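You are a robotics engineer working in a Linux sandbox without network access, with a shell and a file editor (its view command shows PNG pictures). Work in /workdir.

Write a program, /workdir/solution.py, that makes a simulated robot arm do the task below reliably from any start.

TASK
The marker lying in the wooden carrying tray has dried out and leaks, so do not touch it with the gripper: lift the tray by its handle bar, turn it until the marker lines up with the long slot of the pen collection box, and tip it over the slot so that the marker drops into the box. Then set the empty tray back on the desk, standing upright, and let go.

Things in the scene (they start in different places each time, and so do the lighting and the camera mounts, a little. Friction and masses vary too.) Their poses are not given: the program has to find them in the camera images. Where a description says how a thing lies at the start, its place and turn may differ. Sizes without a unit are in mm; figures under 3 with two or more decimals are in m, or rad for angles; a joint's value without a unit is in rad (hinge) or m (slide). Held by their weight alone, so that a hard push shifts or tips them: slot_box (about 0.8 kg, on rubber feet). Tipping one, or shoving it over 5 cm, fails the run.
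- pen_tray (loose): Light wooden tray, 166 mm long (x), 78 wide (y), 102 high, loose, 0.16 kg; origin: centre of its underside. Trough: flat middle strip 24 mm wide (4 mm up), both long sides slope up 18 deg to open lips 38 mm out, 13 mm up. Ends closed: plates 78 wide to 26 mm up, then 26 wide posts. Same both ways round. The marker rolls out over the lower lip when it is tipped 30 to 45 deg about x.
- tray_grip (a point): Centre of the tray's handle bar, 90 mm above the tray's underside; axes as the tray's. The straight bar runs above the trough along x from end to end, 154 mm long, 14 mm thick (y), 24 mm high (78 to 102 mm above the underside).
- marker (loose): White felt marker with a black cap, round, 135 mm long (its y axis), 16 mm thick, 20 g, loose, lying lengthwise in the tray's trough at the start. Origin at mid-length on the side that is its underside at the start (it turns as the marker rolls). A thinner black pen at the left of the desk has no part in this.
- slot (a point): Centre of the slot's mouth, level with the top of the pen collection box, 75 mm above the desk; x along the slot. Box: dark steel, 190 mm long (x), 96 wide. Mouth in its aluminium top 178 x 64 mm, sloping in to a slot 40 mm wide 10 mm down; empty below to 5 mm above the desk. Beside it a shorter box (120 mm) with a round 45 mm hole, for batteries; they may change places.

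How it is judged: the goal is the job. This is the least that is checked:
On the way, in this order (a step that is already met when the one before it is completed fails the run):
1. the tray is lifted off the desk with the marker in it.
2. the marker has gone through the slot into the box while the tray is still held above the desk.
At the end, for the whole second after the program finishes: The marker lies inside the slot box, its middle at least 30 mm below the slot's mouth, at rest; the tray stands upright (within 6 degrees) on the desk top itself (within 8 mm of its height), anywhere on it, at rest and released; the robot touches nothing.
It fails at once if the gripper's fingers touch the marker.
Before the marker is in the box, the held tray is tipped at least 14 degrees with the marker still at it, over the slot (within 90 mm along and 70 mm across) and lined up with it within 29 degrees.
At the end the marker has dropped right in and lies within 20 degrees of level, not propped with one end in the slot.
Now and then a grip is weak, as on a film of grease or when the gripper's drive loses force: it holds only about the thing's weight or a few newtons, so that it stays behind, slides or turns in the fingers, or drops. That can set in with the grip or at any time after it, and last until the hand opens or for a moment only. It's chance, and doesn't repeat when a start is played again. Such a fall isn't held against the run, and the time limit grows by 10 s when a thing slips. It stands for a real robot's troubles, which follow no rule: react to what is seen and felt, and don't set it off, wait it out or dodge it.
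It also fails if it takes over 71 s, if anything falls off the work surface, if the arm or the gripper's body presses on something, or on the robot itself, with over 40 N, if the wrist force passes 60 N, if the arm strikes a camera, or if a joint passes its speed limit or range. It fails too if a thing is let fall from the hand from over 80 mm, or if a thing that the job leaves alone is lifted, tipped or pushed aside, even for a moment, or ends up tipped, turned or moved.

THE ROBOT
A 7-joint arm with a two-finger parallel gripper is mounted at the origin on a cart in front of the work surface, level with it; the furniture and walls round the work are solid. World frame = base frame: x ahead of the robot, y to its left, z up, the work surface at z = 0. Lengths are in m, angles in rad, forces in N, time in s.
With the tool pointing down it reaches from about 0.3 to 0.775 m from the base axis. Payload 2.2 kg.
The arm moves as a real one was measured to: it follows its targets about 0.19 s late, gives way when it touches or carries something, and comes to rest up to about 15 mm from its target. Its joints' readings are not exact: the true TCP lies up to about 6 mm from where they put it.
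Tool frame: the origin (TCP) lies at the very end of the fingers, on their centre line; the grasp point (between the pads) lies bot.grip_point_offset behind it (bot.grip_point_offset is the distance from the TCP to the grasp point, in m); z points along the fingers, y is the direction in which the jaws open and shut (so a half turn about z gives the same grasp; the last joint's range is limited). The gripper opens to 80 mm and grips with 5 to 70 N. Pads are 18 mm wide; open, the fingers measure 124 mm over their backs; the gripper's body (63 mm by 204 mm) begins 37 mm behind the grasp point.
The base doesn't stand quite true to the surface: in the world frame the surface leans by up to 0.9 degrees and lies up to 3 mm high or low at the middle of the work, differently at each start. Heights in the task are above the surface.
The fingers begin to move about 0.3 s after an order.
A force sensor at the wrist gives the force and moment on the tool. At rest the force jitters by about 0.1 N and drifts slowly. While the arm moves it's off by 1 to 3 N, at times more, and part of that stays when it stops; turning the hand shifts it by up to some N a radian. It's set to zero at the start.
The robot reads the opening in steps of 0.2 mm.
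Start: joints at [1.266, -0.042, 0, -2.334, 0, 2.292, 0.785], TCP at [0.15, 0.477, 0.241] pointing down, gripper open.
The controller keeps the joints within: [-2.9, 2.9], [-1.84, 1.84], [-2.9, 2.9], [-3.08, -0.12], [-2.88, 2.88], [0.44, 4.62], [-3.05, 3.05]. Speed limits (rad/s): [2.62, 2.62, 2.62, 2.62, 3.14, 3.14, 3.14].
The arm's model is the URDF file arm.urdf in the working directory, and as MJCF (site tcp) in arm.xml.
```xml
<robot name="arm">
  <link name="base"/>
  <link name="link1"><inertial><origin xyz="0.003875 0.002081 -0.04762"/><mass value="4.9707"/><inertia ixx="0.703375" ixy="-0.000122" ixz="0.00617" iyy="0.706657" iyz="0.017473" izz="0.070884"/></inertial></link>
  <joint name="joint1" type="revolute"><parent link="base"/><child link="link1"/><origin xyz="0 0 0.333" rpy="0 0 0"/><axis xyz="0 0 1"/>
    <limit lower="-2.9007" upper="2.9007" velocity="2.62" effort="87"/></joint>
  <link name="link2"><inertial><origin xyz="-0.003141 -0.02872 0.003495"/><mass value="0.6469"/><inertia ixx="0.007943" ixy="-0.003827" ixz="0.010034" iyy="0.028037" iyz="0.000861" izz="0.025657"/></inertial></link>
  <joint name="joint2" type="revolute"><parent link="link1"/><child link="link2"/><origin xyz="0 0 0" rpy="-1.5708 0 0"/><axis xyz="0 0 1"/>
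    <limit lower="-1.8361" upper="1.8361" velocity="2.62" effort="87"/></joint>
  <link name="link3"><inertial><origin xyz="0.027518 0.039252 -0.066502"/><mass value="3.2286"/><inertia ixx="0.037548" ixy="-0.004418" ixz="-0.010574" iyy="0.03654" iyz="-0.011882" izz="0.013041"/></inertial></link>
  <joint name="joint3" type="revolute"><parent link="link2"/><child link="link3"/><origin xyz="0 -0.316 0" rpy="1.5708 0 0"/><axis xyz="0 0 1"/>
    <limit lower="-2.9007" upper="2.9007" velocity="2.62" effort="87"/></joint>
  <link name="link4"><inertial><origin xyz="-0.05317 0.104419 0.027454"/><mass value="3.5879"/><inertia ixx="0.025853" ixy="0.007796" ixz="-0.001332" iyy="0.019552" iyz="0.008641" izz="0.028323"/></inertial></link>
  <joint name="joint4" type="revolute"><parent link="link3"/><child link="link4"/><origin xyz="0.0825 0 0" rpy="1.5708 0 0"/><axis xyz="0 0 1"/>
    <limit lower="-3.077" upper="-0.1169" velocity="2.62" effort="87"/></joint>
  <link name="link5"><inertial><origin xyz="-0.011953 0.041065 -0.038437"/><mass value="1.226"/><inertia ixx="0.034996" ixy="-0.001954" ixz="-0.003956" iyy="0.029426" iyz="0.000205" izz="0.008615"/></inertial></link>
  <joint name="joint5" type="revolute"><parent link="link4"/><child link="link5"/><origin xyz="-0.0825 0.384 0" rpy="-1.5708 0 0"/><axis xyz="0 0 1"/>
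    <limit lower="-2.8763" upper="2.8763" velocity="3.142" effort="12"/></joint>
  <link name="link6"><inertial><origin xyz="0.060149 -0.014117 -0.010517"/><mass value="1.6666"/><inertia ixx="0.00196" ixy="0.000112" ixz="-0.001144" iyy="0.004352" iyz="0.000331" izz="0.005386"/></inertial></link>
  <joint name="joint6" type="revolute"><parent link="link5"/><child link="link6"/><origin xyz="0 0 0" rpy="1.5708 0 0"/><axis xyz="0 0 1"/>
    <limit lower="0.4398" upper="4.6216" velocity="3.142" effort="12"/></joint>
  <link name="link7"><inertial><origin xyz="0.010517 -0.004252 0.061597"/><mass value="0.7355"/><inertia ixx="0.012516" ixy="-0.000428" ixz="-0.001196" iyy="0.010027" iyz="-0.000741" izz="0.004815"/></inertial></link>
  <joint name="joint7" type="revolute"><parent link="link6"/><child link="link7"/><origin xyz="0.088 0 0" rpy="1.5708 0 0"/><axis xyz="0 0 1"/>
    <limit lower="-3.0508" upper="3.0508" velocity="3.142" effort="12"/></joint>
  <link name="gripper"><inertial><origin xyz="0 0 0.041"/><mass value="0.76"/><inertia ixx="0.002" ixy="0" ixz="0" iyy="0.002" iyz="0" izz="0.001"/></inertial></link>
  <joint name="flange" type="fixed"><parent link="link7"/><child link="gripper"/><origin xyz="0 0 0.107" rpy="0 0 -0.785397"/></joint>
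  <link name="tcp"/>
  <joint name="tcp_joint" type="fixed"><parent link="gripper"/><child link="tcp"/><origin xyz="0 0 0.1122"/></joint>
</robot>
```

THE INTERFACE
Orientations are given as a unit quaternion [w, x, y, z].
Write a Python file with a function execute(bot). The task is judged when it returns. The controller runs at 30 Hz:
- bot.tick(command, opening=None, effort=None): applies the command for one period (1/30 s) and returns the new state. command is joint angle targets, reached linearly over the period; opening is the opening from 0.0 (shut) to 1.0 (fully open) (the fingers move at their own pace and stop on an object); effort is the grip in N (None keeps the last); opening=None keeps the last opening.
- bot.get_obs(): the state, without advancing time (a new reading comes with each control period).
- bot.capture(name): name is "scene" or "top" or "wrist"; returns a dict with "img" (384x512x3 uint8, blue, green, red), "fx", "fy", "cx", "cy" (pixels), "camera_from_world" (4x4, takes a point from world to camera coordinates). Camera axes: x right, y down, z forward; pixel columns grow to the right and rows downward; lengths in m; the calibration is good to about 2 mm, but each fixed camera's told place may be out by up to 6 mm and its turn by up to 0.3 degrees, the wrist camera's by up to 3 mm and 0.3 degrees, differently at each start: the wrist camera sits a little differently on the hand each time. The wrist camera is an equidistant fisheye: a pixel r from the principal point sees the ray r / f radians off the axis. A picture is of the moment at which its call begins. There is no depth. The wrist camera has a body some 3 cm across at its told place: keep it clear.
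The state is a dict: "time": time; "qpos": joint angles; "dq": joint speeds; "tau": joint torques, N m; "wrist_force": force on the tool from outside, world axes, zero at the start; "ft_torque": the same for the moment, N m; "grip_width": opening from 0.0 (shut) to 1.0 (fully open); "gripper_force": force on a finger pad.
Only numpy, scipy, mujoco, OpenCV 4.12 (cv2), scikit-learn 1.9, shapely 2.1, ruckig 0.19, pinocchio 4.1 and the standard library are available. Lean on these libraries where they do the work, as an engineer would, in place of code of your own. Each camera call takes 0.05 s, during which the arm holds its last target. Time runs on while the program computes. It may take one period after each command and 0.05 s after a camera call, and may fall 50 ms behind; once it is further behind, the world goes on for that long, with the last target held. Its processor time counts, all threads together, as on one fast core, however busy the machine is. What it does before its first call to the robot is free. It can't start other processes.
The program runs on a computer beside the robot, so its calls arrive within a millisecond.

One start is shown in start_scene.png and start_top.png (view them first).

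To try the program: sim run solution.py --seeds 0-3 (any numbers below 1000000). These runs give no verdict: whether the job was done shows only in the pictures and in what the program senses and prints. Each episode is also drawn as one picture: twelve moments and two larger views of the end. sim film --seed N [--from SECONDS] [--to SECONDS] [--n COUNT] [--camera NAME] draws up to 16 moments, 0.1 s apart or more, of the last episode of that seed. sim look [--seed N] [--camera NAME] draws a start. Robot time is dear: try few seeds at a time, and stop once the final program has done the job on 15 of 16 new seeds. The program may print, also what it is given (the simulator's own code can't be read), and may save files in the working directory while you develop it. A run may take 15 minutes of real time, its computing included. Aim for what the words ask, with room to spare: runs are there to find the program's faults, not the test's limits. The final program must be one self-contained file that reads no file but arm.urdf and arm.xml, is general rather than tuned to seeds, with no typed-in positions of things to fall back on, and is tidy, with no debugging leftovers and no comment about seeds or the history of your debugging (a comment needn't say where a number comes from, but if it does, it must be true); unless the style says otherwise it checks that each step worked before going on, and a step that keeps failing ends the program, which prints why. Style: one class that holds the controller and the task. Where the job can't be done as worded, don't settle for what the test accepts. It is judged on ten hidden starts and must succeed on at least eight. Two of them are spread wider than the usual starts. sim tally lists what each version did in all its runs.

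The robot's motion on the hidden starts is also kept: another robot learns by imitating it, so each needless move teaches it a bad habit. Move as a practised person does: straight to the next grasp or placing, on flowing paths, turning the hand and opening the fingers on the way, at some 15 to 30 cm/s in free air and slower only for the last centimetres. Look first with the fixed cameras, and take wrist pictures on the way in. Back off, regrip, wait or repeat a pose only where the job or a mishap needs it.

View /workdir/start_scene.png

View /workdir/start_top.png

```bash
cd /workdir; ls -la; cat arm.xml; sim --help; nproc
```

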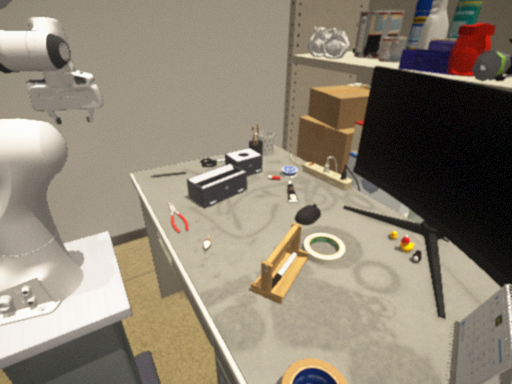

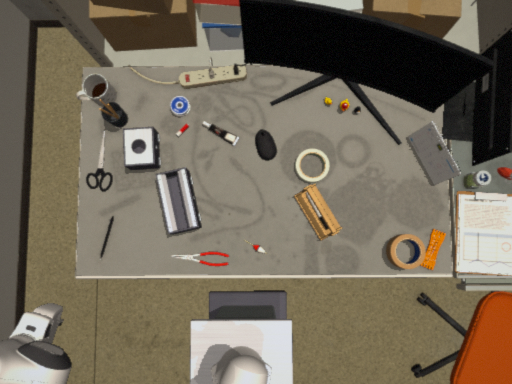

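```text
total 644
drwxr-xr-x  3 agent agent   4096 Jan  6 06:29 .
drwxr-xr-x 23 root  root    4096 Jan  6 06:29 ..
-rw-r--r--  1 agent agent   3568 Jan  1  1970 arm.urdf
-rw-r--r--  1 agent agent   2539 Jan  1  1970 arm.xml
drwxr-xr-x  2 agent agent   4096 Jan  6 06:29 pics
-rw-r--r--  1 agent agent 332984 Jan  1  1970 start_scene.png
-rw-r--r--  1 agent agent 300046 Jan  1  1970 start_top.png
<mujoco model="arm">
  <compiler angle="radian" eulerseq="XYZ"/>
  <worldbody>
    <body name="link1" pos="0 0 0.333" euler="0 0 0">
      <joint name="joint1" axis="0 0 1" range="-2.9007 2.9007" armature="0.254"/>
      <inertial pos="0.003875 0.002081 -0.04762" mass="4.9707" fullinertia="0.703375 0.706657 0.070884 -0.000122 0.00617 0.017473"/>
      <body name="link2" pos="0 0 0" euler="-1.5708 0 0">
        <joint name="joint2" axis="0 0 1" range="-1.8361 1.8361" armature="0.169"/>
        <inertial pos="-0.003141 -0.02872 0.003495" mass="0.6469" fullinertia="0.007943 0.028037 0.025657 -0.003827 0.010034 0.000861"/>
        <body name="link3" pos="0 -0.316 0" euler="1.5708 0 0">
          <joint name="joint3" axis="0 0 1" range="-2.9007 2.9007" armature="0.118"/>
          <inertial pos="0.027518 0.039252 -0.066502" mass="3.2286" fullinertia="0.037548 0.03654 0.013041 -0.004418 -0.010574 -0.011882"/>
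          <body name="link4" pos="0.0825 0 0" euler="1.5708 0 0">
            <joint name="joint4" axis="0 0 1" range="-3.077 -0.1169" armature="0.106"/>
            <inertial pos="-0.05317 0.104419 0.027454" mass="3.5879" fullinertia="0.025853 0.019552 0.028323 0.007796 -0.001332 0.008641"/>
            <body name="link5" pos="-0.0825 0.384 0" euler="-1.5708 0 0">
              <joint name="joint5" axis="0 0 1" range="-2.8763 2.8763" armature="0.0643"/>
              <inertial pos="-0.011953 0.041065 -0.038437" mass="1.226" fullinertia="0.034996 0.029426 0.008615 -0.001954 -0.003956 0.000205"/>
              <body name="link6" pos="0 0 0" euler="1.5708 0 0">
                <joint name="joint6" axis="0 0 1" range="0.4398 4.6216" armature="0.0464"/>
                <inertial pos="0.060149 -0.014117 -0.010517" mass="1.6666" fullinertia="0.00196 0.004352 0.005386 0.000112 -0.001144 0.000331"/>
                <body name="link7" pos="0.088 0 0" euler="1.5708 0 0">
                  <joint name="joint7" axis="0 0 1" range="-3.0508 3.0508" armature="0.0324"/>
                  <inertial pos="0.010517 -0.004252 0.061597" mass="0.7355" fullinertia="0.012516 0.010027 0.004815 -0.000428 -0.001196 -0.000741"/>
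                  <body name="gripper" pos="0 0 0.107" euler="0 0 -0.785397">
                    <inertial pos="0 0 0.041" mass="0.76" diaginertia="0.002 0.002 0.001"/>
                    <site name="tcp" pos="0 0 0.1122"/>
                  </body>
                </body>
              </body>
            </body>
          </body>
        </body>
      </body>
    </body>
  </worldbody>
</mujoco>usage: sim [-h] {run,look,film,tally} ...

positional arguments:
  {run,look,film,tally}

options:
  -h, --help            show this help message and exit
4
```

```bash
cd /workdir; for c in run look film tally; do sim $c --help; done; ls pics; cat arm.urdf | tail -8; python3 -c "import matplotlib; print(matplotlib.__version__)"
```

```text
usage: sim run [-h] [--seeds SEEDS] [--film] program

positional arguments:
  program

options:
  -h, --help     show this help message and exit
  --seeds SEEDS
  --film
usage: sim look [-h] [--seed SEED] [--camera CAMERA]

options:
  -h, --help       show this help message and exit
  --seed SEED
  --camera CAMERA
usage: sim film [-h] [--seed SEED] [--from START] [--to STOP] [--n N]
                [--camera CAMERA]

options:
  -h, --help       show this help message and exit
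  --seed SEED
  --from START
  --to STOP
  --n N
  --camera CAMERA
usage: sim tally [-h] [program]

positional arguments:
  program

options:
  -h, --help  show this help message and exit
  <link name="link7"><inertial><origin xyz="0.010517 -0.004252 0.061597"/><mass value="0.7355"/><inertia ixx="0.012516" ixy="-0.000428" ixz="-0.001196" iyy="0.010027" iyz="-0.000741" izz="0.004815"/></inertial></link>
  <joint name="joint7" type="revolute"><parent link="link6"/><child link="link7"/><origin xyz="0.088 0 0" rpy="1.5708 0 0"/><axis xyz="0 0 1"/>
    <limit lower="-3.0508" upper="3.0508" velocity="3.142" effort="12"/></joint>
  <link name="gripper"><inertial><origin xyz="0 0 0.041"/><mass value="0.76"/><inertia ixx="0.002" ixy="0" ixz="0" iyy="0.002" iyz="0" izz="0.001"/></inertial></link>
  <joint name="flange" type="fixed"><parent link="link7"/><child link="gripper"/><origin xyz="0 0 0.107" rpy="0 0 -0.785397"/></joint>
  <link name="tcp"/>
  <joint name="tcp_joint" type="fixed"><parent link="gripper"/><child link="tcp"/><origin xyz="0 0 0.1122"/></joint>
</robot>
Traceback (most recent call last):
  File "<string>", line 1, in <module>
    import matplotlib; print(matplotlib.__version__)
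    ^^^^^^^^^^^^^^^^^
ModuleNotFoundError: No module named 'matplotlib'
```

```bash
cd /workdir; mkdir -p data; cat > grab.py <<'E'
import pickle, os, glob, numpy as np
def execute(bot):
    d={n:bot.capture(n) for n in ("top","scene","wrist")}
    d['obs']=bot.get_obs(); d['gpo']=bot.grip_point_offset
    import hashlib
    k=len(glob.glob('/workdir/data/s_*.pkl'))
    h=hashlib.md5(d['top']['camera_from_world'].tobytes()).hexdigest()[:6]
    pickle.dump(d,open(f'/workdir/data/s_{h}.pkl','wb'))
    np.set_printoptions(precision=4,suppress=True)
    print(h, bot.grip_point_offset, d['obs'], [a for a in dir(bot) if a[0]!='_'])
    for n in ("top","scene","wrist"):
        c=d[n]; print(n,{k:v for k,v in c.items() if k not in('img','camera_from_world')}); print(np.linalg.inv(c['camera_from_world']))
E
time sim run grab.py --seeds 0-1; ls data pics
```

```text
seed 0: ran (1.45 s)
  peaks (forces smoothed over 0.04 s; joint_speed as a share of its limit): {'wrist_N': 0.04, 'joint_speed': 0.0}
  printed:
    9c269c 0.0088 {'time': 0.15, 'qpos': array([ 1.2659, -0.0423,  0.0001, -2.3377, -0.    ,  2.2925,  0.7854]), 'dq': array([-0.0018, -0.0011,  0.0003, -0.0007,  0.0007, -0.001 ,  0.0011]), 'tau': array([ -0.0834, -27.1208,  -0.114 ,  21.1057,   0.4755,   2.4244,
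             0.0172]), 'wrist_force': array([-0.0163,  0.0976, -0.0494]), 'ft_torque': array([-0.0026, -0.0116,  0.0047]), 'gripper_force': 0.0, 'grip_width': 1.0009937888198757} ['PlanningError', 'capture', 'get_obs', 'grip_point_offset', 'tick']
    top {'fx': 433.51492512893253, 'fy': 433.51492512893253, 'cx': 256.29225873023495, 'cy': 199.63871167721433}
    [[ 0.0027 -0.9971  0.0767  0.4224]
     [-1.     -0.0022  0.0069 -0.0491]
     [-0.0067 -0.0767 -0.997   1.3952]
     [ 0.      0.      0.      1.    ]]
    scene {'fx': 299.8611063010871, 'fy': 299.8611063010871, 'cx': 253.22649187725366, 'cy': 199.92702052887947}
    [[ 0.862  -0.2806  0.4223  0.144 ]
     [-0.5059 -0.4221  0.7522 -0.6994]
     [-0.0328 -0.862  -0.5058  0.5074]
     [ 0.      0.      0.      1.    ]]
    wrist {'fx': 297.3186396354542, 'fy': 297.3186396354542, 'cx': 255.63960757202028, 'cy': 193.18023306994326}
    [[ 0.954  -0.2847 -0.0941  0.1892]
     [-0.2999 -0.9048 -0.3024  0.534 ]
     [ 0.0009  0.3167 -0.9485  0.3321]
     [ 0.      0.      0.      1.    ]]
seed 1: ran (1.45 s)
  peaks (forces smoothed over 0.04 s; joint_speed as a share of its limit): {'wrist_N': 0.02, 'joint_speed': 0.0}
  printed:
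    37ecb9 0.0088 {'time': 0.15, 'qpos': array([ 1.2659, -0.0423,  0.0001, -2.3377, -0.    ,  2.2924,  0.7854]), 'dq': array([-0.001 , -0.    ,  0.0007,  0.0019, -0.001 ,  0.0019,  0.0002]), 'tau': array([ -0.3204, -26.8243,  -0.3752,  21.2689,   0.4774,   2.4228,
             0.0017]), 'wrist_force': array([ 0.0601, -0.0087,  0.0356]), 'ft_torque': array([-0.0064,  0.0043, -0.0053]), 'gripper_force': 0.0, 'grip_width': 1.0009937888198757} ['PlanningError', 'capture', 'get_obs', 'grip_point_offset', 'tick']
    top {'fx': 433.51492512893253, 'fy': 433.51492512893253, 'cx': 256.29225873023495, 'cy': 199.63871167721433}
    [[-0.0192 -0.999   0.04    0.4391]
     [-0.9998  0.0189 -0.0074 -0.047 ]
     [ 0.0066 -0.0401 -0.9992  1.3888]
     [ 0.      0.      0.      1.    ]]
    scene {'fx': 299.8611063010871, 'fy': 299.8611063010871, 'cx': 253.22649187725366, 'cy': 199.92702052887947}
    [[ 0.8597 -0.2738  0.4311  0.1664]
     [-0.5106 -0.4395  0.739  -0.6763]
     [-0.0129 -0.8555 -0.5177  0.5173]
     [ 0.      0.      0.      1.    ]]
    wrist {'fx': 297.3186396354542, 'fy': 297.3186396354542, 'cx': 255.63960757202028, 'cy': 193.18023306994326}
    [[ 0.954  -0.2847 -0.0941  0.1892]
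     [-0.2999 -0.9048 -0.3024  0.534 ]
     [ 0.0009  0.3167 -0.9485  0.3321]
     [ 0.      0.      0.      1.    ]]
2 run
data:
s_37ecb9.pkl
s_9c269c.pkl

pics:

real	0m27.023s
user	0m0.078s
sys	0m0.028s
```

```bash
cd /workdir; time sim run grab.py --seeds 2-11 | grep -A2 ^seed | grep -v peaks; ls data pics; cat > mont.py <<'E'
import pickle,glob,cv2,numpy as np,os
fs=sorted(glob.glob('data/s_*.pkl'),key=os.path.getmtime); print(fs)
D=[pickle.load(open(f,'rb')) for f in fs]
for n in ('top','scene','wrist'):
    ims=[d[n]['img'] for d in D]
    cv2.imwrite(f'm_{n}.png',np.vstack([np.hstack(ims[i:i+3]) for i in range(0,12,3)]))
E
python3 mont.py
```

View /workdir/m_top.png

View /workdir/m_scene.png

View /workdir/m_wrist.png

```text
seed 2: ran (1.45 s)
  printed:
--
seed 3: ran (1.45 s)
  printed:
--
seed 4: ran (1.45 s)
  printed:
--
seed 5: ran (1.45 s)
  printed:
--
seed 6: ran (1.45 s)
  printed:
--
seed 7: ran (1.45 s)
  printed:
--
seed 8: ran (1.45 s)
  printed:
--
seed 9: ran (1.45 s)
  printed:
--
seed 10: ran (1.45 s)
  printed:
--
seed 11: ran (1.45 s)
  printed:
data:
s_0e759e.pkl
s_14f73a.pkl
s_358012.pkl
s_37895b.pkl
s_37ecb9.pkl
s_5b4315.pkl
s_9963d2.pkl
s_9c269c.pkl
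s_9d78ce.pkl
s_9f3125.pkl
s_a572af.pkl
s_cfe884.pkl

pics:
['data/s_37ecb9.pkl', 'data/s_9c269c.pkl', 'data/s_9d78ce.pkl', 'data/s_9963d2.pkl', 'data/s_358012.pkl', 'data/s_37895b.pkl', 'data/s_5b4315.pkl', 'data/s_9f3125.pkl', 'data/s_14f73a.pkl', 'data/s_cfe884.pkl', 'data/s_0e759e.pkl', 'data/s_a572af.pkl']

real	0m53.104s
user	0m0.086s
sys	0m0.034s
```

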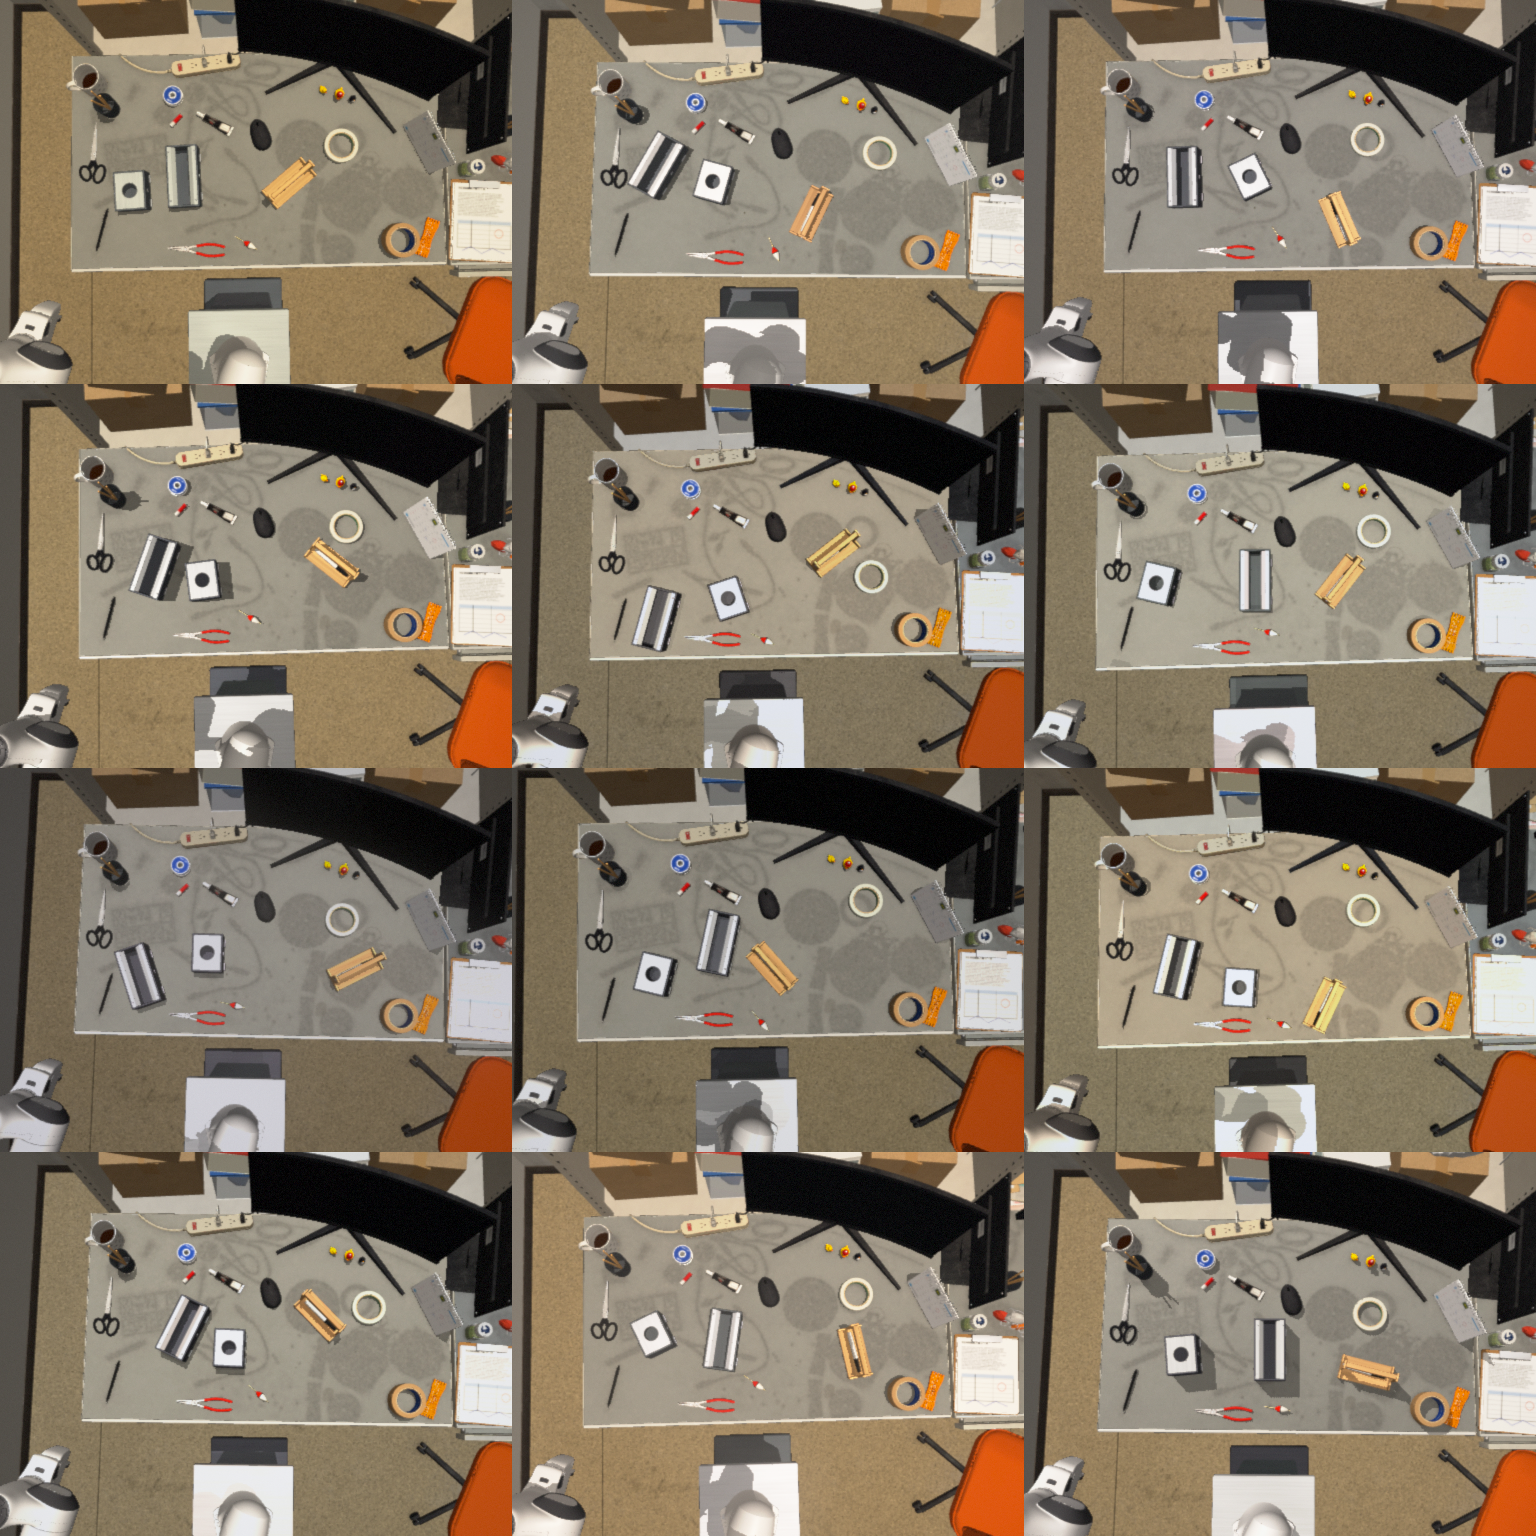

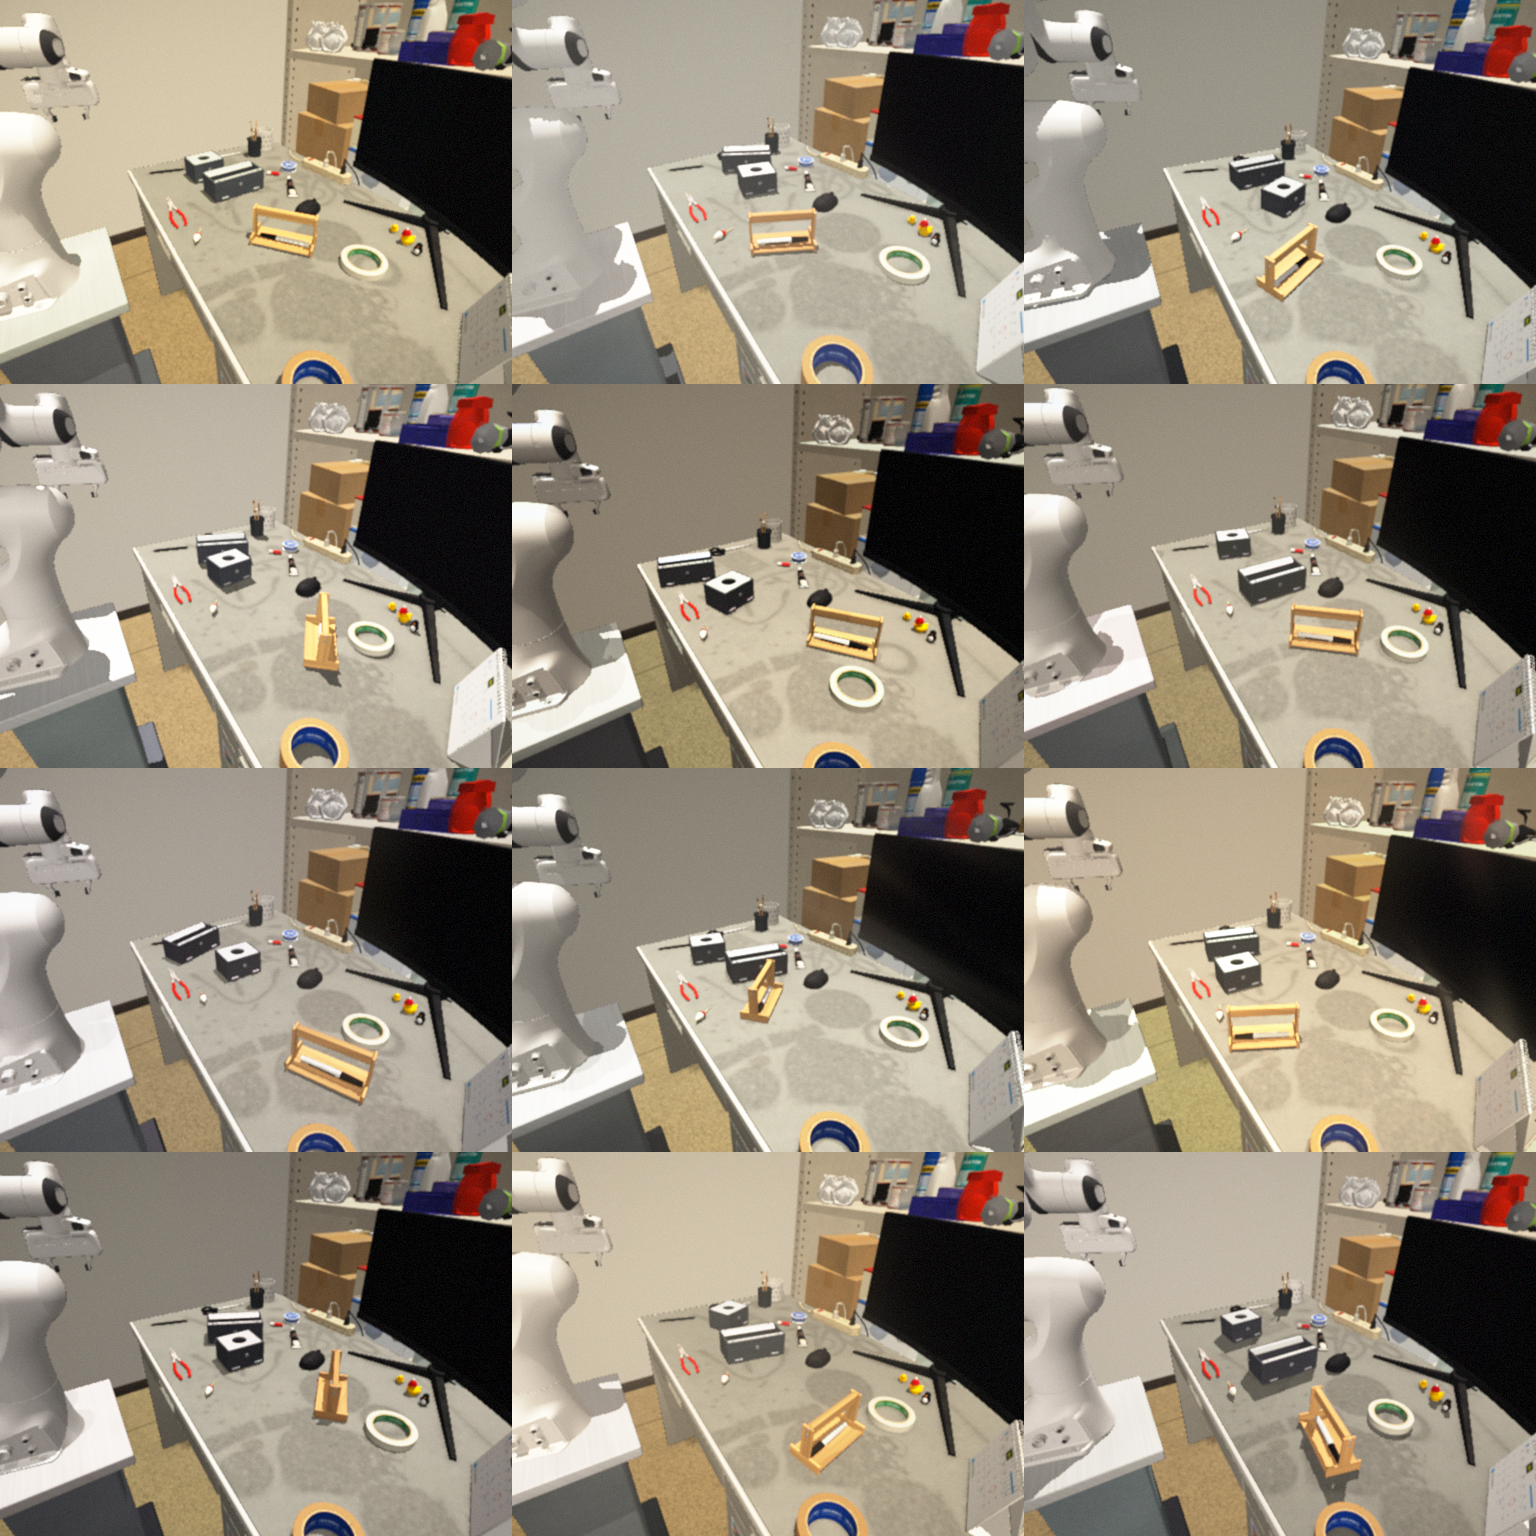

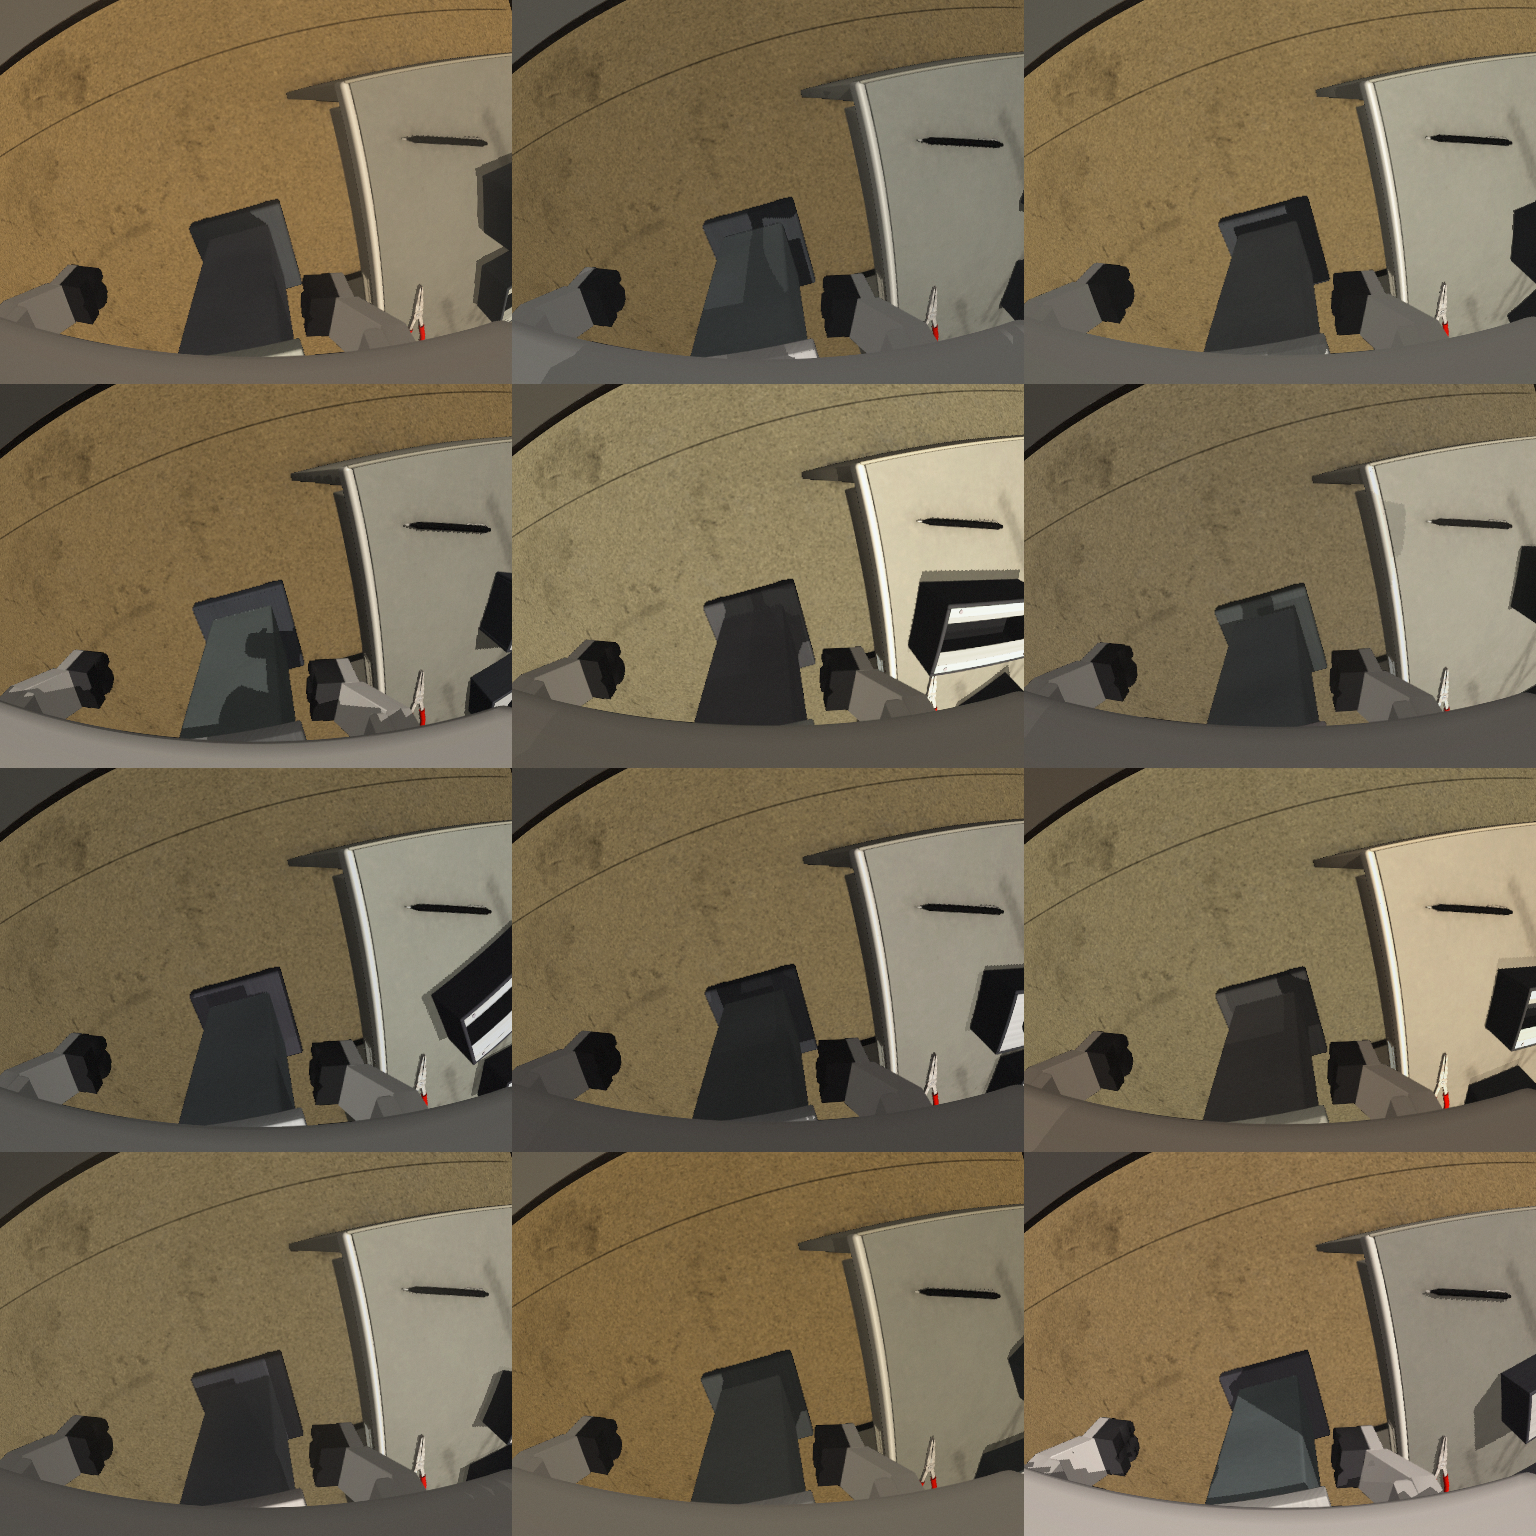

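```bash
cd /workdir; cat > z.py <<'E'
import pickle,glob,cv2,numpy as np,os
fs=sorted(glob.glob('data/s_*.pkl'),key=os.path.getmtime)
D=[pickle.load(open(f,'rb')) for f in fs]
ims=[cv2.resize(D[i]['top']['img'][120:280,90:400],None,fx=3,fy=3,interpolation=cv2.INTER_CUBIC) for i in (0,1,3,6,8,10,7,11)]
cv2.imwrite('z.png',np.vstack([np.hstack(ims[i:i+2]) for i in range(0,8,2)]))
ims=[cv2.resize(D[i]['scene']['img'][130:340,140:400],None,fx=3.5,fy=3.5,interpolation=cv2.INTER_CUBIC) for i in (0,2,6,11)]
cv2.imwrite('z2.png',np.vstack([np.hstack(ims[i:i+2]) for i in range(0,4,2)]))
import mujoco
m=mujoco.MjModel.from_xml_path('arm.xml');d=mujoco.MjData(m)
np.set_printoptions(precision=4,suppress=True)
for x in D[:4]:
    d.qpos[:]=x['obs']['qpos'];mujoco.mj_kinematics(m,d)
    T=np.eye(4);T[:3,:3]=d.site_xmat[0].reshape(3,3);T[:3,3]=d.site_xpos[0]
    print(T);print(np.linalg.inv(T)@np.linalg.inv(x['wrist']['camera_from_world']))
E
python3 z.py
```

View /workdir/z.png

View /workdir/z2.png

```text
[[ 0.3001  0.9539 -0.0009  0.1497]
 [ 0.9539 -0.3001 -0.0028  0.4756]
 [-0.0029  0.     -1.      0.24  ]
 [ 0.      0.      0.      1.    ]]
[[ 0.0003 -0.9494 -0.3139  0.0672]
 [ 1.      0.      0.001   0.0202]
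 [-0.0009 -0.3139  0.9494 -0.0923]
 [ 0.      0.      0.      1.    ]]
[[ 0.3001  0.9539 -0.0009  0.1497]
 [ 0.9539 -0.3001 -0.0028  0.4757]
 [-0.0029 -0.     -1.      0.24  ]
 [ 0.      0.      0.      1.    ]]
[[ 0.0003 -0.9494 -0.3139  0.0672]
 [ 1.      0.      0.001   0.0202]
 [-0.0009 -0.3139  0.9494 -0.0923]
 [ 0.      0.      0.      1.    ]]
[[ 0.3001  0.9539 -0.0009  0.1497]
 [ 0.9539 -0.3001 -0.0028  0.4756]
 [-0.0029  0.     -1.      0.24  ]
 [ 0.      0.      0.      1.    ]]
[[ 0.0002 -0.9494 -0.3139  0.0672]
 [ 1.     -0.0001  0.0009  0.0202]
 [-0.0009 -0.3139  0.9494 -0.0923]
 [ 0.      0.      0.      1.    ]]
[[ 0.3001  0.9539 -0.0009  0.1496]
 [ 0.9539 -0.3001 -0.0028  0.4756]
 [-0.0029 -0.     -1.      0.24  ]
 [ 0.      0.      0.      1.    ]]
[[ 0.0003 -0.9494 -0.3139  0.0672]
 [ 1.     -0.      0.0009  0.0202]
 [-0.0009 -0.3139  0.9494 -0.0923]
 [ 0.      0.      0.      1.    ]]
```

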